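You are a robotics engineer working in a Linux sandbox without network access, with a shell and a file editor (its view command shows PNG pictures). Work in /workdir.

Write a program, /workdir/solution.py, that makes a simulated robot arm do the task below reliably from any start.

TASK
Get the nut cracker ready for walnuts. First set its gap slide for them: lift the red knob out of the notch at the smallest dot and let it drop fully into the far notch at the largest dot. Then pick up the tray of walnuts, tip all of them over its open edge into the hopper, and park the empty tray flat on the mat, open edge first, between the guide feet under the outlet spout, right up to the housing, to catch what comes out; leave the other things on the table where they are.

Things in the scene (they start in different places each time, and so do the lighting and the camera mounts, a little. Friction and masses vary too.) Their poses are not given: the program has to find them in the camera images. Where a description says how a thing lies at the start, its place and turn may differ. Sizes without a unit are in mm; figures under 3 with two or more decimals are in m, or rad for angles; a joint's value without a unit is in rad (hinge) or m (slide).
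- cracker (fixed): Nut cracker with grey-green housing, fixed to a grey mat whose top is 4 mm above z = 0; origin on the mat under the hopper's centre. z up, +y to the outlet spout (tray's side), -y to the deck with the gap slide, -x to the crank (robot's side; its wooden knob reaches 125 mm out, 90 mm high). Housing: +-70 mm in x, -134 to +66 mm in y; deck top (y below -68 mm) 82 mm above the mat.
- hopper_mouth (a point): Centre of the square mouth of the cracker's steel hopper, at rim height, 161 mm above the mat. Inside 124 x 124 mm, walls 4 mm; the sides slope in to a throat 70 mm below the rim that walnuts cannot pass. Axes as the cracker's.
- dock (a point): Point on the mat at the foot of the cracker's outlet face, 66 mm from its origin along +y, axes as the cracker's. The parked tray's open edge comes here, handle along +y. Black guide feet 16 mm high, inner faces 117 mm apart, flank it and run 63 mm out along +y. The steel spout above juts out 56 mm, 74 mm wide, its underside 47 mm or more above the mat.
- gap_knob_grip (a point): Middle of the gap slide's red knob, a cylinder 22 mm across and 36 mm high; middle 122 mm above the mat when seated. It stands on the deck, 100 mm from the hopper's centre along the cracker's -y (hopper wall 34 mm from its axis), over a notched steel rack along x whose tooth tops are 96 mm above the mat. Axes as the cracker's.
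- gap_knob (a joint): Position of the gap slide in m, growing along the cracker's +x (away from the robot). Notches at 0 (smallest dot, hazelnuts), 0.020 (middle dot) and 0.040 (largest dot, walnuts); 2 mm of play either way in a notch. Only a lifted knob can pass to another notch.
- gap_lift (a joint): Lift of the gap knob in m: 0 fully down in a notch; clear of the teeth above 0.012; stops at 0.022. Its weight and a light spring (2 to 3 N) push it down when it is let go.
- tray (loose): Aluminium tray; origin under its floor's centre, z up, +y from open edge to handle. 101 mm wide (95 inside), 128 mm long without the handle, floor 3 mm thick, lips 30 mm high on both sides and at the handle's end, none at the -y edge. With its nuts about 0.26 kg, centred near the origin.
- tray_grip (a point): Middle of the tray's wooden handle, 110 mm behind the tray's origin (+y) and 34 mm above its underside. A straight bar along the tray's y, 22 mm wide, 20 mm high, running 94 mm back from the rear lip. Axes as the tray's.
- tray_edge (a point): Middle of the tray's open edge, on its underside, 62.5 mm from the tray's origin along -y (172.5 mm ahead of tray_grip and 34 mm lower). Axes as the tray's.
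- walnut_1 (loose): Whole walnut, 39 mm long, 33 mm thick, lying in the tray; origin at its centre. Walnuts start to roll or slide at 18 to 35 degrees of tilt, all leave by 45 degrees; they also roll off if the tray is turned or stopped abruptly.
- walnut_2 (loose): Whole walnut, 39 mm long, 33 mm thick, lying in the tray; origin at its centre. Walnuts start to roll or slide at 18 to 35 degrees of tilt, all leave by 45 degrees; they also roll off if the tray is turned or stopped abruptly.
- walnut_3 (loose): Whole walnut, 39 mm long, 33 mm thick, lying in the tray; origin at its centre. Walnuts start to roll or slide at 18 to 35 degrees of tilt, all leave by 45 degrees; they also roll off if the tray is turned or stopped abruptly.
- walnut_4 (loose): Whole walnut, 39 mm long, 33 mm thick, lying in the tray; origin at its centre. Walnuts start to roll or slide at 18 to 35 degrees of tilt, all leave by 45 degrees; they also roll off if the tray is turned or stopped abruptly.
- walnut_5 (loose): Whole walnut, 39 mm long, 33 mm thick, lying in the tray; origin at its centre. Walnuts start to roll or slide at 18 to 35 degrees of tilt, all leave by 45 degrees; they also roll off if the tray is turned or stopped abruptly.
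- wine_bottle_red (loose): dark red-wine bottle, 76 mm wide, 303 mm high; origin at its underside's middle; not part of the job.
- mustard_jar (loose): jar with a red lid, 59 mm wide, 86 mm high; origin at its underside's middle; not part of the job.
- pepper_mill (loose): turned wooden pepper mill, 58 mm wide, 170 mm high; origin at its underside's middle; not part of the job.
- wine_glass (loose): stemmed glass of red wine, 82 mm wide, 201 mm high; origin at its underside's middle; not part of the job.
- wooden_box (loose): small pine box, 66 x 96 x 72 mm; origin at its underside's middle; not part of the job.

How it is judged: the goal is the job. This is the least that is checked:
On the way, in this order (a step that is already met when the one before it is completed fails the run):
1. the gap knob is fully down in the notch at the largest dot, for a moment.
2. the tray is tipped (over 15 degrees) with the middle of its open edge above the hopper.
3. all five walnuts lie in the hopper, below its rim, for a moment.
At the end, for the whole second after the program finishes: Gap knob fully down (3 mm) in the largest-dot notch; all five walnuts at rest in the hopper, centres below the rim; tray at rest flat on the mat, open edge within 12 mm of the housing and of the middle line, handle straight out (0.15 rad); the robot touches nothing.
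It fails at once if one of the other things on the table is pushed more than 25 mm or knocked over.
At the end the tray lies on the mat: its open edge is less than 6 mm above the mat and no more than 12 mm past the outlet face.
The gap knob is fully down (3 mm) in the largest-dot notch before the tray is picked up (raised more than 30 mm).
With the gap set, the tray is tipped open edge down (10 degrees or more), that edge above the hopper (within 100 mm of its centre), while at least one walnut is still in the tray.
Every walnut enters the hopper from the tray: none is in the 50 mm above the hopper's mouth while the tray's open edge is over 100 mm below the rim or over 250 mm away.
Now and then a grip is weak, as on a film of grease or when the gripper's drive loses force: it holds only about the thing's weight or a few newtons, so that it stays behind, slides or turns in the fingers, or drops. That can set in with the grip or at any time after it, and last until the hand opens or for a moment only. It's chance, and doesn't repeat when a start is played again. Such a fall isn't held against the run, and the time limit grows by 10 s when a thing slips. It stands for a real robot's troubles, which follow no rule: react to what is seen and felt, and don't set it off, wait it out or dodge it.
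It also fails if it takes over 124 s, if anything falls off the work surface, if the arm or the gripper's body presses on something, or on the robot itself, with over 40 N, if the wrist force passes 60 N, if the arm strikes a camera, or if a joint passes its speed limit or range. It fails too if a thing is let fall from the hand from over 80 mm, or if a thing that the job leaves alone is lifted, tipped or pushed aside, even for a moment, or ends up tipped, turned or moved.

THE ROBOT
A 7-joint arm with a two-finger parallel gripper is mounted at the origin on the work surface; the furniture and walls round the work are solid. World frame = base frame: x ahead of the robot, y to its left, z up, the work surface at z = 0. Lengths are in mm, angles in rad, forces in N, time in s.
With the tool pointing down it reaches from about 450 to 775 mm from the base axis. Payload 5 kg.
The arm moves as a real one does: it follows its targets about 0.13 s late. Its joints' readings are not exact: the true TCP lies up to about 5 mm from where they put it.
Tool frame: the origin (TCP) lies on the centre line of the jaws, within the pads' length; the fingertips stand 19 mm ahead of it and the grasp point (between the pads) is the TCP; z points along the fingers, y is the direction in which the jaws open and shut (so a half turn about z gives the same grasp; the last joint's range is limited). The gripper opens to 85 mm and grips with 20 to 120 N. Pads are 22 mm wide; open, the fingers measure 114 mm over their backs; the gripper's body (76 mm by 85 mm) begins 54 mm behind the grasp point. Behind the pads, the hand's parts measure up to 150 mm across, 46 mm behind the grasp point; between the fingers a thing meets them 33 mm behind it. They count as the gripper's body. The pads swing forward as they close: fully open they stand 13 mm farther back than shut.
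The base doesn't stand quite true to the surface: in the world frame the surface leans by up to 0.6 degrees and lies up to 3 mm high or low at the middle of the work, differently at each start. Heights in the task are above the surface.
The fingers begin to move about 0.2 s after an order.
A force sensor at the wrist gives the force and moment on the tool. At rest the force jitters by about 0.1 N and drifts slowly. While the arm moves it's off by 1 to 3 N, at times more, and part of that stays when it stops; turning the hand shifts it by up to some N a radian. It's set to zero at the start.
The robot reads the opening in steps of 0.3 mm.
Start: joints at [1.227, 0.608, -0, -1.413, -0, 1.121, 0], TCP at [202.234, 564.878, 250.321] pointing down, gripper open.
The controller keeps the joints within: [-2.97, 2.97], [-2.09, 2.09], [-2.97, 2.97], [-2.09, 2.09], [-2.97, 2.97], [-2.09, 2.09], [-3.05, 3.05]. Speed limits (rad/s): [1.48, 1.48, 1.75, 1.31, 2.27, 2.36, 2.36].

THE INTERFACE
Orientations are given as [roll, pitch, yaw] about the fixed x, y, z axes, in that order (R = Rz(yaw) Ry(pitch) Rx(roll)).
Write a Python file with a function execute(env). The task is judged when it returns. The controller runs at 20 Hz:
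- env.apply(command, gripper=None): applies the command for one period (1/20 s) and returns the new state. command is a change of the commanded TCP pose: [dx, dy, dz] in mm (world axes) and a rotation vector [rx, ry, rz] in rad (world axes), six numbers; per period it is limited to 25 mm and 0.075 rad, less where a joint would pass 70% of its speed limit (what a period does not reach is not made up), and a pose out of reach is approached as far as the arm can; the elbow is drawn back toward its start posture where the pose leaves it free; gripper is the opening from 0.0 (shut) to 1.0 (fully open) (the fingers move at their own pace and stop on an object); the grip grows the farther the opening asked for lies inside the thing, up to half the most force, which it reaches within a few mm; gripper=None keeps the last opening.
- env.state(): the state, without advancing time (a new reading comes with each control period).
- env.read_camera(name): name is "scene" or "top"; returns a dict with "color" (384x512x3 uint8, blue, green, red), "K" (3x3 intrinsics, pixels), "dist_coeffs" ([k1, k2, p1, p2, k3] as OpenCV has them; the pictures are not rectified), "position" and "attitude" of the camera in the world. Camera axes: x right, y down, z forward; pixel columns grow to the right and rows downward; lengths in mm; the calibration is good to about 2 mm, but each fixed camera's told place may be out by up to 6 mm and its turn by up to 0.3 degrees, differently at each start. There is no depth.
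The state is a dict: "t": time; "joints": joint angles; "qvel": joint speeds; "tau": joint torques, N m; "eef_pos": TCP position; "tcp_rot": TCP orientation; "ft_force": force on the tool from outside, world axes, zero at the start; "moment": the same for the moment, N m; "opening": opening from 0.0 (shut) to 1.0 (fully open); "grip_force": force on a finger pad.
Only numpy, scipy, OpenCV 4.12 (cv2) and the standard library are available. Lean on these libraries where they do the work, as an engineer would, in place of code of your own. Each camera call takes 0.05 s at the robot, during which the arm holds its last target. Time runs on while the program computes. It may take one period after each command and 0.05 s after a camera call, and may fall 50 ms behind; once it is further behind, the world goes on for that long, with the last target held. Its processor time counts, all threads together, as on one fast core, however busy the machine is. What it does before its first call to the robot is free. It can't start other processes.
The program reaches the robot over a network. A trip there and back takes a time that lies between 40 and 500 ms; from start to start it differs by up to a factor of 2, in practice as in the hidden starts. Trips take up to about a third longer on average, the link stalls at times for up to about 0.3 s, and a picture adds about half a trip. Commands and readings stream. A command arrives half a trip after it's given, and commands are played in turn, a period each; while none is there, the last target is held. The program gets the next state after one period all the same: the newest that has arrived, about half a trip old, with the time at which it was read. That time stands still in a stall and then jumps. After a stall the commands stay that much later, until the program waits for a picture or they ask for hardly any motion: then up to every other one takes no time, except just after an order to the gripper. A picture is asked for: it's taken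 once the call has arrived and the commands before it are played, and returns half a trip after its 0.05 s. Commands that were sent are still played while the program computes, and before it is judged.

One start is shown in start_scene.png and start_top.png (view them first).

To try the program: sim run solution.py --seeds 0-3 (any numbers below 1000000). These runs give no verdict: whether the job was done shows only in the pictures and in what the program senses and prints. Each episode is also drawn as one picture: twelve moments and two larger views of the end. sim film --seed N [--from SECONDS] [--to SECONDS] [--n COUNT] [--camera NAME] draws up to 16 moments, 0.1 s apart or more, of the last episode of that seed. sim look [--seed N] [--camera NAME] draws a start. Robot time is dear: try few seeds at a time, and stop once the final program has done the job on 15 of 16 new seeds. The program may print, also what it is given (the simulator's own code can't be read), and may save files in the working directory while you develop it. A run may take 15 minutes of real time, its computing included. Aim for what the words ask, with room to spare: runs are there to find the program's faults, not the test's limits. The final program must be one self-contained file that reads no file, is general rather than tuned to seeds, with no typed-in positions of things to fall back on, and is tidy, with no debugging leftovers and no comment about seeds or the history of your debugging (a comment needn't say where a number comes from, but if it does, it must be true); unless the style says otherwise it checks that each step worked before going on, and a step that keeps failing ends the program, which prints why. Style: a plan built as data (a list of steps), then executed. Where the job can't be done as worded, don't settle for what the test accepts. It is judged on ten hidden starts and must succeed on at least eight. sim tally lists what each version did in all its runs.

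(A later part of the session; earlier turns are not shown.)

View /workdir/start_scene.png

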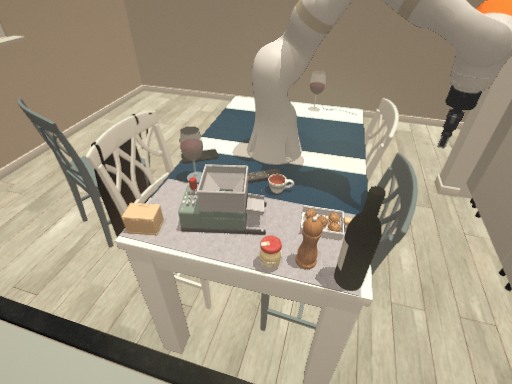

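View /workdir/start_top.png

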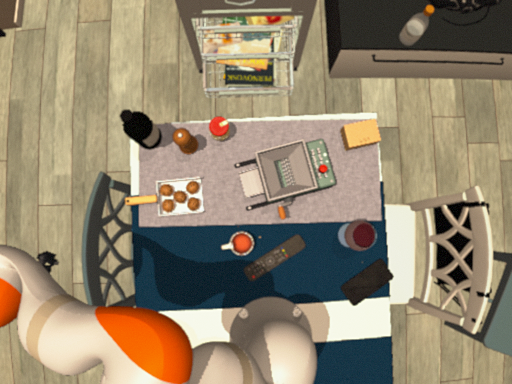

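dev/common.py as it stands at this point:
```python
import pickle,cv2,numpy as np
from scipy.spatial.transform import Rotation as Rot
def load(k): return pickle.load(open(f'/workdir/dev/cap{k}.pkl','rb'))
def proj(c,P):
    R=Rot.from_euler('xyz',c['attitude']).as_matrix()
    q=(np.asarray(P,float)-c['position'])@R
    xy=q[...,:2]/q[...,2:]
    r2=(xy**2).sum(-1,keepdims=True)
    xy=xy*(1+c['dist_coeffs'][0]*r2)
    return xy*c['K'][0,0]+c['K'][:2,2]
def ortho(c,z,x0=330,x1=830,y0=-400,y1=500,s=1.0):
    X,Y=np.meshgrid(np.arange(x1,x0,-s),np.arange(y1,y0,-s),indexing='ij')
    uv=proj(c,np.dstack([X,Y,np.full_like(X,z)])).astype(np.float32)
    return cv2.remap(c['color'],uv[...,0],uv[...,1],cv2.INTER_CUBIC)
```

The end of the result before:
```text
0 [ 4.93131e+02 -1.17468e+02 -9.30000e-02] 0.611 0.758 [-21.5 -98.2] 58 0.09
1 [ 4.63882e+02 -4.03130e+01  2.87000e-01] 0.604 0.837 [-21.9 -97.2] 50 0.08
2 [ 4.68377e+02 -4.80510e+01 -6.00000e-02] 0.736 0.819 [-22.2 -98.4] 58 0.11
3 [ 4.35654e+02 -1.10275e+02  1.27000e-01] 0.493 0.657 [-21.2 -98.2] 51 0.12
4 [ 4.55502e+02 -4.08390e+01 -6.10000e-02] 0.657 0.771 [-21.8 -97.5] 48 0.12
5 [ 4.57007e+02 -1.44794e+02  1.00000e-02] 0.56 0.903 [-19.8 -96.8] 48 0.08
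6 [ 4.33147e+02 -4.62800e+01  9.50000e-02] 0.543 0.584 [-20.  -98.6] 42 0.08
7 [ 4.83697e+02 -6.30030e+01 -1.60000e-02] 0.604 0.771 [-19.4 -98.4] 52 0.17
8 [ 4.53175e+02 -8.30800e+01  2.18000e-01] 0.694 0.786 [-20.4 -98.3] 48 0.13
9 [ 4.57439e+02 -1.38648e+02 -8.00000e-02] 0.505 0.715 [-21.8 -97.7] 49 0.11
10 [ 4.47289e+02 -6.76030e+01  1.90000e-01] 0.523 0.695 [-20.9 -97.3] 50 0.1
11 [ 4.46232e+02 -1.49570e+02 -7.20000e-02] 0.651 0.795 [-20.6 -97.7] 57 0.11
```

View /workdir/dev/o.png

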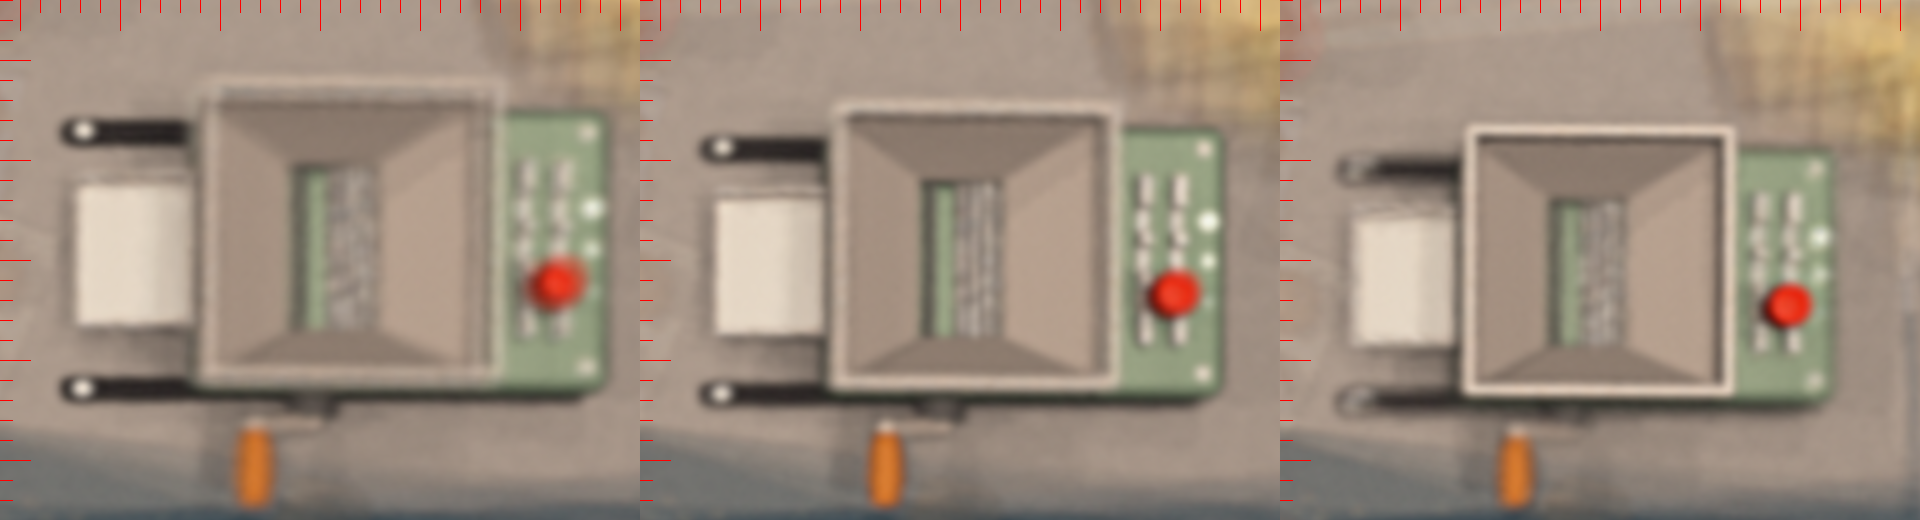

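```bash
cd /workdir/dev; cat > z2.py <<'E'
from common import *
rows=[]
for k in (0,2,4,6,10,11):
    c=load(k)['top'][0]
    im=ortho(c,30,x0=150,x1=720,y0=-380,y1=450,s=1.5)
    L=np.log(im.astype(np.float32)+12)
    w=L[...,2]-L[...,0]; r=L[...,2]-L[...,1]
    f=lambda a,s: cv2.applyColorMap(np.clip(a*s,0,255).astype(np.uint8),cv2.COLORMAP_TURBO)
    rows.append(np.hstack([im,f(w,170),f(r,255)]))
cv2.imwrite('o.png',np.vstack(rows))
E
python3 z2.py
```

View /workdir/dev/o.png

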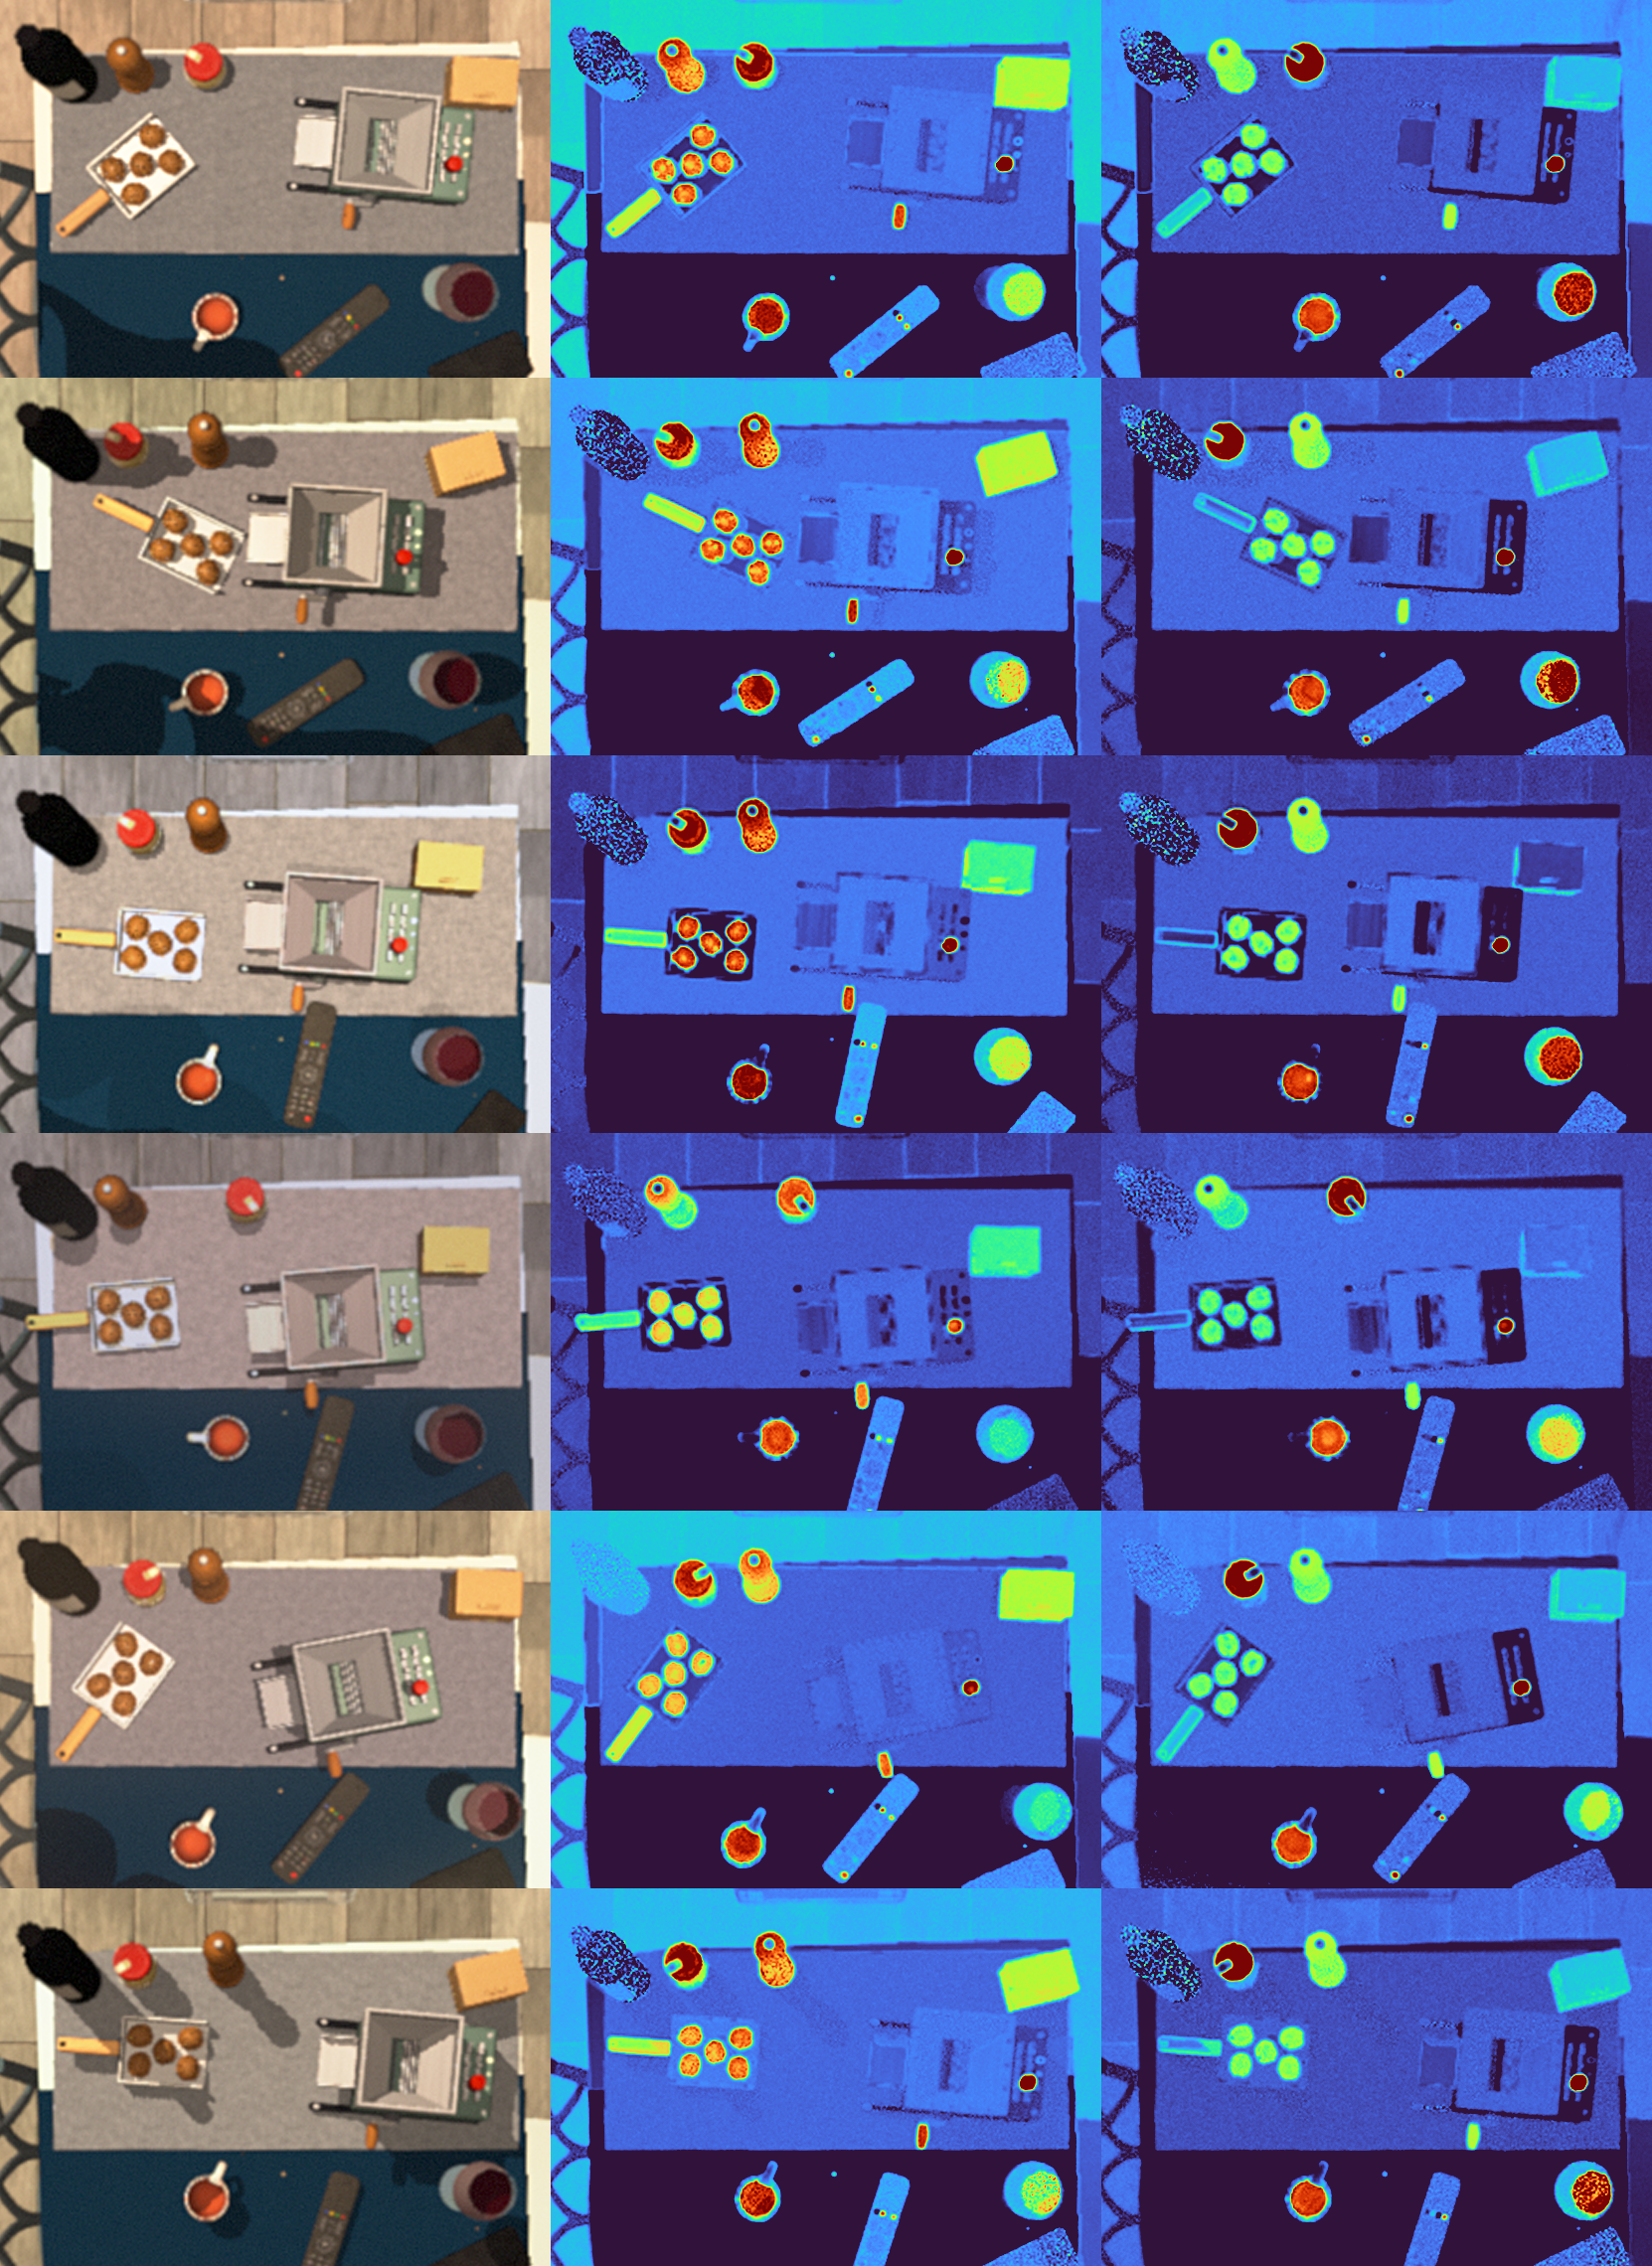

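```bash
cd /workdir/dev; cat > exp1.py <<'E'
import numpy as np,pickle
from scipy.spatial.transform import Rotation as Rot
def execute(env):
    p=np.load('/workdir/dev/cr.npy')[0]
    C=Rot.from_euler('z',p[2]); O=np.array([p[0],p[1],4.])
    s=env.state(); st=dict(pos=s['eef_pos'].copy(),rot=Rot.from_euler('xyz',s['tcp_rot']),g=1.0,tag='')
    log=[]
    def step(pos,rot):
        s=env.apply(np.r_[pos-st['pos'],(rot*st['rot'].inv()).as_rotvec()],st['g']); st['pos']=pos; st['rot']=rot
        log.append((st['tag'],pos,rot.as_rotvec(),st['g'],s)); return s
    def hold(t):
        for i in range(int(t*20)): s=step(st['pos'],st['rot'])
        return s
    def move(pos,rot=None,T=1,polar=False):
        rot=rot or st['rot']; p0=st['pos']; r0=st['rot']; rv=(rot*r0.inv()).as_rotvec(); n=int(T*20)
        cyl=lambda p:np.array([np.hypot(*p[:2]),np.arctan2(p[1],p[0]),p[2]])
        for i in range(1,n+1):
            u=.5-.5*np.cos(np.pi*i/n)
            q=p0+(pos-p0)*u
            if polar: c=cyl(p0)+(cyl(pos)-cyl(p0))*u; q=np.array([c[0]*np.cos(c[1]),c[0]*np.sin(c[1]),c[2]])
            step(q,Rot.from_rotvec(rv*u)*r0)
    W=lambda *a:O+C.apply(a)
    R=Rot.from_euler('xyz',[np.pi,0,p[2]-np.pi/2])
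    pics=[]
    try:
        st['tag']='up'; st['g']=0.; move(st['pos']+[0,0,110],T=1)
        st['tag']='swing'; move(W(30,-100,356),R,3.5,True)
        st['tag']='down'; move(W(30,-95,160),T=1.5); s=hold(1.5); f0=s['ft_force']
        pics.append(env.read_camera('scene')); pics.append(env.read_camera('top'))
        st['tag']='probe'
        for i in range(200):
            s=step(st['pos']+C.apply([0,.25,0]),R)
            if np.linalg.norm(s['ft_force']-f0)>4: break
        st['tag']='pressed'; hold(1.)
        loc=C.inv().apply(st['pos']-O); print(loc)
        st['tag']='back'; move(W(30,-100,160),T=.7); move(W(30,-100,180),T=.5); st['g']=.6
        y=loc[1]-2-23
        move(W(-20,y,180),T=.8); st['tag']='knob';move(W(-20,y,126),T=1); s=hold(1.);f0=s['ft_force']
        st['tag']='close'
        for g in np.arange(.6,.2,-.004):
            st['g']=g; s=hold(.05)
            if np.linalg.norm(s['ft_force']-f0)>5: break
        st['tag']='closed'; hold(1.)
        pics.append(env.read_camera('scene'))
    finally:
        pickle.dump((log,pics,O,p),open('/workdir/dev/exp1.pkl','wb'))
E
cd ..; sim run dev/exp1.py --seeds 0; cd dev; cat > show1.py <<'E'
from common import *
import sys
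np.set_printoptions(precision=2,suppress=True,linewidth=200)
log,pics,O,p=pickle.load(open('exp1.pkl','rb')); C=Rot.from_euler('z',p[2]).inv()
for i,(tag,pos,rv,g,s) in enumerate(log):
    if i%(6 if tag in('up','swing','down','back','knob') else 2)==0: print(i,tag,round(s['t'],2),C.apply(pos-O),C.apply(s['eef_pos']-O),C.apply(s['ft_force']),C.apply(s['moment']),round(g*85,1),round(s['opening']*85,1),round(s['grip_force'],1))
E
python3 show1.py
```

```text
seed 0: ran (26.21 s)
  peaks (forces smoothed over 0.04 s; joint_speed as a share of its limit): {'wrist_N': 29.71, 'joint_speed': 0.38}
  printed:
    [ 30.   -72.25 160.  ]
seed 0 drawn, picture: /workdir/pics/film_13_0.png
1 run
0 up 0.0 [-353.24  652.26  247.  ] [-353.24  652.26  246.32] [0. 0. 0.] [-0. -0. -0.] 0.0 85.1 0.0
6 up 0.17 [-353.24  652.26  276.35] [-353.24  652.26  246.32] [0.03 0.05 0.07] [-0.    0.    0.01] 0.0 85.1 0.0
12 up 0.47 [-353.24  652.26  326.29] [-353.27  652.19  254.63] [-0.5   0.02 -1.57] [0.   0.01 0.01] 0.0 75.1 0.0
18 up 0.78 [-353.24  652.26  355.65] [-353.21  652.35  295.47] [-1.1   0.39 -0.11] [ 0.02  0.01 -0.01] 0.0 28.1 0.0
24 swing 1.08 [-341.52  648.6   356.32] [-353.2   652.41  341.  ] [-0.39  0.51  0.71] [-0.   -0.   -0.01] 0.0 0.0 0.0
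30 swing 1.38 [-298.26  632.73  356.3 ] [-351.96  651.92  355.95] [-0.88  0.56 -0.43] [ 0.01  0.04 -0.  ] 0.0 0.0 0.0
36 swing 1.66 [-229.33  599.05  356.28] [-331.94  645.4   356.3 ] [-0.7   0.73 -0.03] [ 0.03  0.04 -0.  ] 0.0 0.0 0.0
42 swing 1.96 [-145.96  541.43  356.24] [-281.05  625.34  356.27] [ 0.3  -0.18 -0.33] [0.03 0.02 0.  ] 0.0 0.0 0.0
48 swing 2.28 [-62.88 457.37 356.2 ] [-200.29  581.34  356.23] [1.08 1.99 0.28] [ 0.04 -0.02 -0.01] 0.0 0.0 0.0
54 swing 2.58 [  5.2  351.12 356.16] [-117.83  516.65  356.19] [ 0.08 -0.15  0.4 ] [ 0.01 -0.03  0.  ] 0.0 0.0 0.0
60 swing 2.88 [ 48.36 233.81 356.12] [-36.35 421.8  356.14] [ 1.67 -1.45  0.17] [-0.01 -0.06 -0.01] 0.0 0.0 0.0
66 swing 3.18 [ 64.74 120.02 356.08] [ 23.57 310.31 356.11] [ 1.44 -1.82 -0.78] [-0.05 -0.06 -0.01] 0.0 0.0 0.0
72 swing 3.48 [ 60.49  23.12 356.04] [ 57.   192.78 356.07] [ 1.34 -0.61 -0.63] [-0.07 -0.05 -0.02] 0.0 0.0 0.0
78 swing 3.76 [ 46.51 -47.99 356.02] [ 65.24  92.27 356.05] [ 1.71 -2.68  0.85] [-0.09 -0.05 -0.03] 0.0 0.0 0.0
84 swing 4.07 [ 33.88 -89.23 356.  ] [ 56.94  -0.31 356.03] [ 0.53 -3.36  1.07] [-0.1  -0.02 -0.02] 0.0 0.0 0.0
90 down 4.38 [ 30.   -99.99 355.46] [ 41.66 -65.21 356.01] [-1.34 -2.5  -0.49] [-0.13  0.02 -0.02] 0.0 0.0 0.0
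96 down 4.67 [ 30.   -99.36 330.83] [ 31.78 -95.15 356.  ] [-0.35 -3.11 -0.26] [-0.11  0.02 -0.02] 0.0 0.0 0.0
102 down 4.96 [ 30.   -98.02 278.38] [ 30.04 -99.86 351.3 ] [-0.31 -2.35  0.56] [-0.09  0.02 -0.01] 0.0 0.0 0.0
108 down 5.28 [ 30.   -96.48 218.14] [ 30.17 -99.02 313.9 ] [ 0.45 -2.76 -0.02] [-0.09 -0.01 -0.03] 0.0 0.0 0.0
114 down 5.58 [ 30.   -95.33 173.13] [ 30.23 -97.56 256.69] [-0.7  -2.5   0.38] [-0.08  0.01 -0.01] 0.0 0.0 0.0
120 down 5.88 [ 30. -95. 160.] [ 30.11 -96.07 199.98] [ 0.13 -3.22  0.31] [-0.09 -0.01 -0.02] 0.0 0.0 0.0
126 down 6.17 [ 30. -95. 160.] [ 29.96 -95.16 165.96] [-0.28 -2.41 -0.26] [-0.07 -0.   -0.02] 0.0 0.0 0.0
132 down 6.47 [ 30. -95. 160.] [ 29.99 -95.01 160.06] [-0.12 -1.92  0.2 ] [-0.07 -0.   -0.02] 0.0 0.0 0.0
138 down 6.78 [ 30. -95. 160.] [ 30. -95. 160.] [-0.15 -2.04  0.11] [-0.08  0.   -0.02] 0.0 0.0 0.0
144 down 7.08 [ 30. -95. 160.] [ 30.   -95.01 159.99] [-0.07 -2.1  -0.02] [-0.08  0.01 -0.03] 0.0 0.0 0.0
150 probe 8.52 [ 30.   -94.75 160.  ] [ 30.   -95.01 159.99] [-0.05 -2.12 -0.07] [-0.07 -0.   -0.01] 0.0 0.0 0.0
152 probe 8.62 [ 30.   -94.25 160.  ] [ 30.   -95.01 159.99] [ 0.1  -2.14  0.05] [-0.07 -0.02 -0.02] 0.0 0.0 0.0
154 probe 8.7 [ 30.   -93.75 160.  ] [ 30.   -95.01 160.  ] [ 0.12 -2.03  0.05] [-0.09 -0.01 -0.02] 0.0 0.0 0.0
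156 probe 8.79 [ 30.   -93.25 160.  ] [ 30.   -95.01 160.  ] [ 0.09 -2.08  0.04] [-0.08 -0.01 -0.02] 0.0 0.0 0.0
158 probe 8.91 [ 30.   -92.75 160.  ] [ 30.02 -94.88 159.99] [ 0.01 -2.3   0.1 ] [-0.09  0.01 -0.01] 0.0 0.0 0.0
160 probe 9.02 [ 30.   -92.25 160.  ] [ 30.   -94.62 160.  ] [-0.16 -2.34  0.13] [-0.09  0.   -0.03] 0.0 0.0 0.0
162 probe 9.12 [ 30.   -91.75 160.  ] [ 30.   -94.19 160.  ] [-0.22 -2.38  0.17] [-0.09  0.01 -0.02] 0.0 0.0 0.0
164 probe 9.2 [ 30.   -91.25 160.  ] [ 30.   -93.84 159.99] [-0.1  -2.57  0.02] [-0.09  0.   -0.02] 0.0 0.0 0.0
166 probe 9.32 [ 30.   -90.75 160.  ] [ 30.   -93.23 160.  ] [-0.08 -2.26  0.22] [-0.09 -0.   -0.02] 0.0 0.0 0.0
168 probe 9.43 [ 30.   -90.25 160.  ] [ 30.   -92.73 159.99] [-0.16 -2.4   0.11] [-0.1   0.   -0.03] 0.0 0.0 0.0
170 probe 9.53 [ 30.   -89.75 160.  ] [ 30.   -92.23 160.  ] [ 0.13 -2.46 -0.26] [-0.09  0.   -0.02] 0.0 0.0 0.0
172 probe 9.62 [ 30.   -89.25 160.  ] [ 30.   -91.73 159.99] [ 0.16 -2.43  0.07] [-0.09  0.01 -0.01] 0.0 0.0 0.0
174 probe 9.72 [ 30.   -88.75 160.  ] [ 30.   -91.22 160.  ] [-0.17 -2.82 -0.34] [-0.1  -0.   -0.03] 0.0 0.0 0.0
176 probe 9.82 [ 30.   -88.25 160.  ] [ 30.   -90.73 160.  ] [ 0.16 -2.81 -0.09] [-0.1   0.   -0.02] 0.0 0.0 0.0
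178 probe 9.9 [ 30.   -87.75 160.  ] [ 29.99 -90.35 159.99] [-0.23 -2.62  0.1 ] [-0.1  -0.01 -0.03] 0.0 0.0 0.0
180 probe 10.03 [ 30.   -87.25 160.  ] [ 30.   -89.73 160.  ] [-0.33 -2.65 -0.34] [-0.1   0.01 -0.02] 0.0 0.0 0.0
182 probe 10.12 [ 30.   -86.75 160.  ] [ 30.   -89.22 160.  ] [-0.   -2.18  0.  ] [-0.08 -0.02 -0.02] 0.0 0.0 0.0
184 probe 10.2 [ 30.   -86.25 160.  ] [ 30.   -88.85 160.  ] [-0.1  -2.5  -0.05] [-0.1   0.   -0.02] 0.0 0.0 0.0
186 probe 10.32 [ 30.   -85.75 160.  ] [ 30.   -88.23 159.99] [ 0.03 -2.53  0.22] [-0.09 -0.02 -0.02] 0.0 0.0 0.0
188 probe 10.43 [ 30.   -85.25 160.  ] [ 30.   -87.72 160.  ] [ 0.2  -2.46  0.04] [-0.08  0.   -0.02] 0.0 0.0 0.0
190 probe 10.53 [ 30.   -84.75 160.  ] [ 30.   -87.23 160.  ] [-0.15 -2.39 -0.08] [-0.08 -0.   -0.03] 0.0 0.0 0.0
192 probe 10.62 [ 30.   -84.25 160.  ] [ 30.   -86.73 160.  ] [-0.02 -2.42  0.14] [-0.09 -0.   -0.03] 0.0 0.0 0.0
194 probe 10.72 [ 30.   -83.75 160.  ] [ 30.   -86.27 160.  ] [ 0.02 -2.48  0.44] [-0.07  0.01 -0.02] 0.0 0.0 0.0
196 probe 10.82 [ 30.   -83.25 160.  ] [ 30.   -85.77 160.  ] [-0.18 -2.53  0.1 ] [-0.09 -0.01 -0.03] 0.0 0.0 0.0
198 probe 10.9 [ 30.   -82.75 160.  ] [ 30.   -85.35 159.99] [ 0.01 -2.22  0.26] [-0.07  0.   -0.02] 0.0 0.0 0.0
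200 probe 11.03 [ 30.   -82.25 160.  ] [ 30.   -84.73 160.  ] [-0.07 -2.34 -0.05] [-0.09 -0.01 -0.02] 0.0 0.0 0.0
202 probe 11.11 [ 30.   -81.75 160.  ] [ 30.   -84.31 159.99] [-0.34 -2.56 -0.39] [-0.09  0.01 -0.01] 0.0 0.0 0.0
204 probe 11.22 [ 30.   -81.25 160.  ] [ 30.   -83.73 160.  ] [-0.18 -2.47 -0.39] [-0.08  0.01 -0.01] 0.0 0.0 0.0
206 probe 11.32 [ 30.   -80.75 160.  ] [ 29.99 -83.27 159.99] [-0.57 -2.74 -0.53] [-0.09  0.02 -0.02] 0.0 0.0 0.0
208 probe 11.42 [ 30.   -80.25 160.  ] [ 30.   -82.78 160.  ] [-0.45 -2.79 -0.5 ] [-0.1   0.01 -0.03] 0.0 0.0 0.0
210 probe 11.51 [ 30.   -79.75 160.  ] [ 30.   -82.32 159.99] [-0.29 -2.4  -0.66] [-0.09  0.01 -0.02] 0.0 0.0 0.0
212 probe 11.62 [ 30.   -79.25 160.  ] [ 30.   -81.78 160.  ] [-0.41 -2.37 -0.32] [-0.08  0.01 -0.02] 0.0 0.0 0.0
214 probe 11.72 [ 30.   -78.75 160.  ] [ 30.   -81.27 160.  ] [-0.06 -2.43 -0.21] [-0.08 -0.   -0.03] 0.0 0.0 0.0
216 probe 11.82 [ 30.   -78.25 160.  ] [ 29.99 -80.73 160.  ] [ 0.06 -2.4  -0.06] [-0.08 -0.   -0.02] 0.0 0.0 0.0
218 probe 11.92 [ 30.   -77.75 160.  ] [ 29.99 -80.28 159.99] [ 0.5  -2.38 -0.23] [-0.07 -0.01 -0.02] 0.0 0.0 0.0
220 probe 12.02 [ 30.   -77.25 160.  ] [ 30.   -79.77 159.99] [ 0.24 -2.61 -0.6 ] [-0.09 -0.01 -0.03] 0.0 0.0 0.0
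222 probe 12.11 [ 30.   -76.75 160.  ] [ 30.   -79.31 159.99] [ 0.26 -2.47 -0.18] [-0.09 -0.01 -0.01] 0.0 0.0 0.0
224 probe 12.22 [ 30.   -76.25 160.  ] [ 30.   -78.73 159.99] [-0.1  -2.18 -0.3 ] [-0.09 -0.01 -0.02] 0.0 0.0 0.0
226 probe 12.31 [ 30.   -75.75 160.  ] [ 30.   -78.31 159.99] [-0.25 -2.21 -0.17] [-0.08 -0.   -0.02] 0.0 0.0 0.0
228 probe 12.42 [ 30.   -75.25 160.  ] [ 30.   -77.77 160.  ] [-0.58 -2.17 -0.36] [-0.09  0.   -0.03] 0.0 0.0 0.0
230 probe 12.52 [ 30.   -74.75 160.  ] [ 30.   -77.27 160.  ] [ 0.14 -2.09 -0.38] [-0.07 -0.   -0.02] 0.0 0.0 0.0
232 probe 12.62 [ 30.   -74.25 160.  ] [ 30.   -76.73 160.  ] [ 0.03 -2.19 -0.21] [-0.09  0.   -0.03] 0.0 0.0 0.0
234 probe 12.72 [ 30.   -73.75 160.  ] [ 29.99 -76.23 159.99] [-0.01 -2.1  -0.08] [-0.08 -0.01 -0.03] 0.0 0.0 0.0
236 probe 12.82 [ 30.   -73.25 160.  ] [ 30.   -75.73 159.99] [ 0.28 -2.07 -0.19] [-0.08 -0.02 -0.02] 0.0 0.0 0.0
238 probe 12.93 [ 30.   -72.75 160.  ] [ 30.   -75.23 160.  ] [ 0.16 -2.45 -0.17] [-0.09 -0.   -0.02] 0.0 0.0 0.0
240 probe 13.03 [ 30.   -72.25 160.  ] [ 30.01 -74.83 160.01] [ 0.06 -6.45 -0.5 ] [-0.85  0.03 -0.01] 0.0 0.0 1.9
242 pressed 13.12 [ 30.   -72.25 160.  ] [ 30.   -74.7  160.02] [  0.12 -11.37  -1.46] [-1.88  0.01 -0.01] 0.0 0.0 4.5
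244 pressed 13.22 [ 30.   -72.25 160.  ] [ 30.   -74.58 160.02] [  0.1  -16.64  -2.43] [-2.91 -0.01 -0.  ] 0.0 0.0 7.0
246 pressed 13.32 [ 30.   -72.25 160.  ] [ 30.   -74.49 160.03] [  0.25 -21.79  -3.5 ] [-3.95 -0.02  0.01] 0.0 0.0 9.5
248 pressed 13.41 [ 30.   -72.25 160.  ] [ 29.99 -74.4  160.03] [ -0.09 -26.76  -4.51] [-4.98  0.    0.01] 0.0 0.0 12.0
250 pressed 13.51 [ 30.   -72.25 160.  ] [ 29.98 -74.39 160.05] [ -0.18 -30.19  -5.16] [-5.73  0.    0.02] 0.0 -0.0 13.9
252 pressed 13.61 [ 30.   -72.25 160.  ] [ 29.97 -74.41 160.06] [ -0.23 -31.38  -5.21] [-5.99  0.02  0.02] 0.0 -0.0 14.5
254 pressed 13.7 [ 30.   -72.25 160.  ] [ 29.97 -74.4  160.05] [ -0.18 -31.63  -5.27] [-6.01  0.03  0.03] 0.0 -0.0 14.6
256 pressed 13.82 [ 30.   -72.25 160.  ] [ 29.97 -74.4  160.05] [ -0.25 -31.68  -5.19] [-6.01  0.02  0.03] 0.0 -0.0 14.6
258 pressed 13.93 [ 30.   -72.25 160.  ] [ 29.97 -74.41 160.06] [ -0.16 -31.79  -5.09] [-6.02  0.03  0.03] 0.0 -0.0 14.6
260 pressed 13.99 [ 30.   -72.25 160.  ] [ 29.97 -74.41 160.06] [ -0.21 -31.79  -5.14] [-6.03  0.02  0.03] 0.0 -0.0 14.6
264 back 14.22 [ 30.   -77.47 160.  ] [ 29.97 -74.41 160.06] [ -0.28 -31.55  -5.19] [-6.03  0.03  0.02] 0.0 -0.0 14.6
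270 back 14.53 [ 30.   -94.78 160.  ] [ 29.94 -74.51 160.05] [ -0.55 -25.28  -3.77] [-4.72  0.06  0.01] 0.0 0.0 11.4
276 back 14.82 [  30.   -100.    161.91] [ 30.02 -83.63 160.  ] [-0.47 -2.02  0.07] [-0.07 -0.   -0.02] 0.0 0.0 0.0
282 back 15.11 [  30.   -100.    178.09] [ 29.99 -97.79 160.  ] [-0.37 -2.56  0.16] [-0.12  0.01 -0.02] 0.0 0.0 0.0
288 back 15.41 [ 22.68 -99.6  180.  ] [ 29.95 -99.97 166.74] [-0.18 -2.69 -0.23] [-0.09  0.02 -0.03] 51.0 0.0 0.0
294 back 15.71 [ -4.57 -98.1  180.  ] [  29.83 -100.01  179.31] [ 1.06 -1.85  0.42] [-0.08 -0.04 -0.01] 51.0 0.0 0.0
300 back 16.02 [-20.   -97.25 180.  ] [ 14.29 -99.17 179.98] [ 0.07 -2.69 -0.09] [-0.08 -0.02 -0.02] 51.0 30.7 0.0
306 knob 16.32 [-20.   -97.25 168.87] [-11.9  -97.74 180.02] [-0.72 -2.25  0.01] [-0.09  0.03 -0.02] 51.0 51.1 0.0
312 knob 16.59 [-20.   -97.25 144.66] [-19.74 -97.29 178.79] [-0.21 -2.34  0.06] [-0.08  0.01 -0.01] 51.0 51.1 0.0
318 knob 16.91 [-20.   -97.25 127.32] [-19.94 -97.28 162.54] [ 0.38 -2.66 -0.06] [-0.09 -0.01 -0.03] 51.0 51.1 0.0
324 knob 17.2 [-20.   -97.25 126.  ] [-20.   -97.25 139.35] [ 0.12 -2.66 -0.63] [-0.08  0.   -0.02] 51.0 51.1 0.0
330 knob 17.52 [-20.   -97.25 126.  ] [-20.06 -97.24 126.45] [-0.4  -2.68 -0.78] [-0.1   0.01 -0.02] 51.0 51.1 0.0
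336 knob 17.82 [-20.   -97.25 126.  ] [-20.01 -97.25 126.  ] [-0.35 -2.77 -0.62] [-0.09  0.02 -0.02] 51.0 51.1 0.0
342 close 18.12 [-20.   -97.25 126.  ] [-20.   -97.25 125.99] [-0.5  -2.59 -0.57] [-0.09  0.02 -0.03] 50.7 51.1 0.0
344 close 18.23 [-20.   -97.25 126.  ] [-20.   -97.26 126.  ] [-0.47 -2.83 -0.59] [-0.1   0.02 -0.03] 50.0 51.1 0.0
346 close 18.32 [-20.   -97.25 126.  ] [-20.01 -97.25 125.99] [-0.47 -2.75 -0.62] [-0.1   0.02 -0.03] 49.3 51.1 0.0
348 close 18.43 [-20.   -97.25 126.  ] [-20.01 -97.26 126.  ] [-0.47 -2.64 -0.54] [-0.1   0.02 -0.03] 48.6 51.1 0.0
350 close 18.5 [-20.   -97.25 126.  ] [-20.01 -97.26 125.99] [-0.52 -2.87 -0.58] [-0.11  0.02 -0.03] 47.9 51.1 0.0
352 close 18.61 [-20.   -97.25 126.  ] [-20.   -97.26 126.  ] [-0.6  -2.89 -0.65] [-0.09  0.02 -0.03] 47.3 51.1 0.0
354 close 18.72 [-20.   -97.25 126.  ] [-20.   -97.26 126.  ] [-0.51 -2.67 -0.66] [-0.08  0.01 -0.03] 46.6 50.3 0.0
356 close 18.82 [-20.   -97.25 126.  ] [-20.   -97.26 126.  ] [-0.38 -2.84 -0.69] [-0.1   0.01 -0.02] 45.9 49.7 0.0
358 close 18.92 [-20.   -97.25 126.  ] [-20.01 -97.26 125.99] [-0.55 -2.62 -0.76] [-0.09  0.02 -0.02] 45.2 49.1 0.0
360 close 19.02 [-20.   -97.25 126.  ] [-20.   -97.26 126.  ] [-0.41 -2.85 -0.71] [-0.11  0.02 -0.02] 44.5 48.5 0.0
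362 close 19.12 [-20.   -97.25 126.  ] [-20.01 -97.26 126.  ] [-0.35 -2.63 -0.57] [-0.09  0.02 -0.03] 43.9 47.6 0.0
364 close 19.23 [-20.   -97.25 126.  ] [-20.01 -97.25 125.99] [-0.33 -2.73 -0.54] [-0.09  0.02 -0.01] 43.2 47.0 0.0
366 close 19.32 [-20.   -97.25 126.  ] [-20.01 -97.26 126.  ] [-0.41 -2.67 -0.82] [-0.1   0.02 -0.03] 42.5 46.4 0.0
368 close 19.43 [-20.   -97.25 126.  ] [-20.   -97.26 126.  ] [-0.45 -2.63 -0.56] [-0.1   0.02 -0.03] 41.8 45.5 0.0
370 close 19.51 [-20.   -97.25 126.  ] [-20.01 -97.26 126.  ] [-0.38 -2.79 -0.68] [-0.1   0.02 -0.02] 41.1 44.9 0.0
372 close 19.6 [-20.   -97.25 126.  ] [-20.   -97.26 126.  ] [-0.26 -2.61 -0.6 ] [-0.1   0.01 -0.02] 40.5 44.3 0.0
374 close 19.71 [-20.   -97.25 126.  ] [-20.   -97.25 125.99] [-0.46 -2.55 -0.49] [-0.1   0.   -0.03] 39.8 43.8 0.0
376 close 19.82 [-20.   -97.25 126.  ] [-20.01 -97.25 126.  ] [-0.41 -2.67 -0.48] [-0.1   0.02 -0.03] 39.1 42.9 0.0
378 close 19.93 [-20.   -97.25 126.  ] [-20.   -97.26 126.  ] [-0.25 -2.64 -0.63] [-0.08  0.02 -0.02] 38.4 42.3 0.0
380 close 19.99 [-20.   -97.25 126.  ] [-20.01 -97.25 125.99] [-0.2  -2.55 -0.6 ] [-0.09  0.02 -0.02] 37.7 42.0 0.0
382 close 20.09 [-20.   -97.25 126.  ] [-20.   -97.26 126.  ] [-0.34 -2.55 -0.57] [-0.09  0.02 -0.03] 37.1 41.1 0.0
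384 close 20.22 [-20.   -97.25 126.  ] [-20.01 -97.26 126.  ] [-0.37 -2.6  -0.58] [-0.1   0.02 -0.03] 36.4 40.2 0.0
386 close 20.32 [-20.   -97.25 126.  ] [-20.01 -97.26 125.99] [-0.31 -2.67 -0.4 ] [-0.09  0.02 -0.01] 35.7 39.6 0.0
388 close 20.41 [-20.   -97.25 126.  ] [-20.01 -97.25 125.99] [-0.48 -2.4  -0.6 ] [-0.09  0.01 -0.02] 35.0 39.0 0.0
390 close 20.52 [-20.   -97.25 126.  ] [-20.01 -97.26 126.  ] [-0.39 -2.62 -0.52] [-0.1   0.01 -0.02] 34.3 38.1 0.0
392 close 20.61 [-20.   -97.25 126.  ] [-20.   -97.26 126.  ] [-0.3  -2.59 -0.57] [-0.1   0.01 -0.02] 33.7 37.5 0.0
394 close 20.7 [-20.   -97.25 126.  ] [-20.01 -97.25 126.  ] [-0.3  -2.52 -0.71] [-0.09  0.   -0.03] 33.0 37.0 0.0
396 close 20.82 [-20.   -97.25 126.  ] [-20.   -97.26 126.  ] [-0.32 -2.78 -0.59] [-0.11  0.01 -0.03] 32.3 36.1 0.0
398 close 20.89 [-20.   -97.25 126.  ] [-20.   -97.25 126.  ] [-0.33 -2.74 -0.58] [-0.09  0.01 -0.02] 31.6 35.8 0.0
400 close 21.0 [-20.   -97.25 126.  ] [-20.   -97.26 126.  ] [-0.39 -2.64 -0.65] [-0.09  0.01 -0.03] 30.9 35.2 0.0
402 close 21.12 [-20.   -97.25 126.  ] [-20.01 -97.26 125.99] [-0.42 -2.65 -0.59] [-0.1   0.01 -0.04] 30.3 34.0 0.0
404 close 21.21 [-20.   -97.25 126.  ] [-20.01 -97.26 126.  ] [-0.39 -2.6  -0.74] [-0.09  0.02 -0.02] 29.6 33.4 0.0
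406 close 21.32 [-20.   -97.25 126.  ] [-20.01 -97.26 125.99] [-0.34 -2.43 -0.98] [-0.1   0.01 -0.03] 28.9 32.8 0.0
408 close 21.43 [-20.   -97.25 126.  ] [-20.01 -97.26 125.99] [-0.22 -2.44 -0.62] [-0.09  0.01 -0.02] 28.2 31.9 0.0
410 close 21.51 [-20.   -97.25 126.  ] [-20.01 -97.26 126.  ] [-0.4  -2.45 -0.67] [-0.08  0.02 -0.01] 27.5 31.3 0.0
412 close 21.62 [-20.   -97.25 126.  ] [-20.01 -97.26 126.  ] [-0.37 -2.55 -0.63] [-0.09  0.01 -0.02] 26.9 30.7 0.0
414 close 21.72 [-20.   -97.25 126.  ] [-20.01 -97.26 126.  ] [-0.08 -2.46 -0.59] [-0.09  0.02 -0.02] 26.2 30.2 0.0
416 close 21.82 [-20.   -97.25 126.  ] [-20.01 -97.26 126.  ] [-0.18 -2.56 -0.64] [-0.09  0.02 -0.02] 25.5 29.3 0.0
418 close 21.9 [-20.   -97.25 126.  ] [-20.01 -97.25 126.  ] [-0.34 -2.44 -0.68] [-0.09  0.02 -0.02] 24.8 29.0 0.0
420 close 22.02 [-20.   -97.25 126.  ] [-20.   -97.25 126.  ] [-0.21 -2.46 -0.6 ] [-0.09  0.01 -0.03] 24.1 28.1 0.0
422 close 22.12 [-20.   -97.25 126.  ] [-20.01 -97.26 126.  ] [-0.37 -2.52 -0.62] [-0.09  0.02 -0.03] 23.5 27.2 0.0
424 close 22.18 [-20.   -97.25 126.  ] [-20.01 -97.26 125.99] [-0.37 -2.42 -0.65] [-0.09  0.01 -0.03] 22.8 26.9 0.0
426 close 22.32 [-20.   -97.25 126.  ] [-20.01 -97.26 125.99] [-0.33 -2.49 -0.62] [-0.09  0.02 -0.02] 22.1 26.0 0.0
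428 close 22.43 [-20.   -97.25 126.  ] [-20.01 -97.26 126.  ] [-0.11 -2.43 -0.49] [-0.08  0.01 -0.03] 21.4 25.1 0.0
430 close 22.52 [-20.   -97.25 126.  ] [-20.   -97.26 126.  ] [-0.31 -2.5  -0.65] [-0.08  0.02 -0.03] 20.7 24.5 0.0
432 close 22.58 [-20.   -97.25 126.  ] [-20.01 -97.26 126.  ] [-0.25 -2.41 -0.66] [-0.08  0.01 -0.03] 20.1 24.2 0.0
434 close 22.72 [-20.   -97.25 126.  ] [-20.   -97.25 126.  ] [-0.3  -2.52 -0.51] [-0.08  0.02 -0.02] 19.4 23.4 0.0
436 close 22.82 [-20.   -97.25 126.  ] [-20.01 -97.26 125.99] [-0.31 -2.17 -0.84] [-0.09  0.01 -0.03] 18.7 22.5 0.0
438 close 22.93 [-20.   -97.25 126.  ] [-20.01 -97.26 126.  ] [-0.14 -2.27  0.28] [-0.08 -0.03 -0.03] 18.0 21.9 2.2
440 close 23.02 [-20.   -97.25 126.  ] [-19.98 -97.26 126.03] [-0.54 -2.27  1.62] [-0.05  0.02 -0.03] 17.3 21.6 18.2
442 closed 23.12 [-20.   -97.25 126.  ] [-19.95 -97.27 126.06] [-0.59 -2.32  2.79] [-0.02  0.   -0.04] 17.3 21.3 35.3
444 closed 23.23 [-20.   -97.25 126.  ] [-19.92 -97.27 126.09] [-0.73 -1.88  3.73] [ 0.01  0.01 -0.03] 17.3 21.0 53.1
446 closed 23.32 [-20.   -97.25 126.  ] [-19.9  -97.26 126.11] [-0.74 -2.05  3.68] [ 0.01  0.   -0.03] 17.3 20.7 58.9
448 closed 23.43 [-20.   -97.25 126.  ] [-19.9  -97.26 126.11] [-0.41 -2.06  3.71] [ 0.02  0.   -0.03] 17.3 20.7 58.9
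450 closed 23.52 [-20.   -97.25 126.  ] [-19.9  -97.26 126.11] [-0.73 -1.89  3.69] [ 0.02  0.01 -0.03] 17.3 20.7 58.9
452 closed 23.62 [-20.   -97.25 126.  ] [-19.91 -97.26 126.11] [-0.71 -2.02  3.62] [ 0.01  0.01 -0.02] 17.3 20.7 58.9
454 closed 23.72 [-20.   -97.25 126.  ] [-19.91 -97.27 126.1 ] [-0.68 -1.91  3.69] [ 0.01 -0.   -0.03] 17.3 20.7 58.9
456 closed 23.81 [-20.   -97.25 126.  ] [-19.9  -97.27 126.11] [-0.71 -2.02  3.71] [-0.01 -0.01 -0.03] 17.3 20.7 58.9
458 closed 23.91 [-20.   -97.25 126.  ] [-19.9  -97.27 126.11] [-0.44 -2.12  3.79] [ 0.02  0.01 -0.02] 17.3 20.7 58.9
460 closed 24.01 [-20.   -97.25 126.  ] [-19.9  -97.26 126.11] [-0.84 -2.15  3.84] [ 0.03  0.01 -0.02] 17.3 20.7 58.9
```

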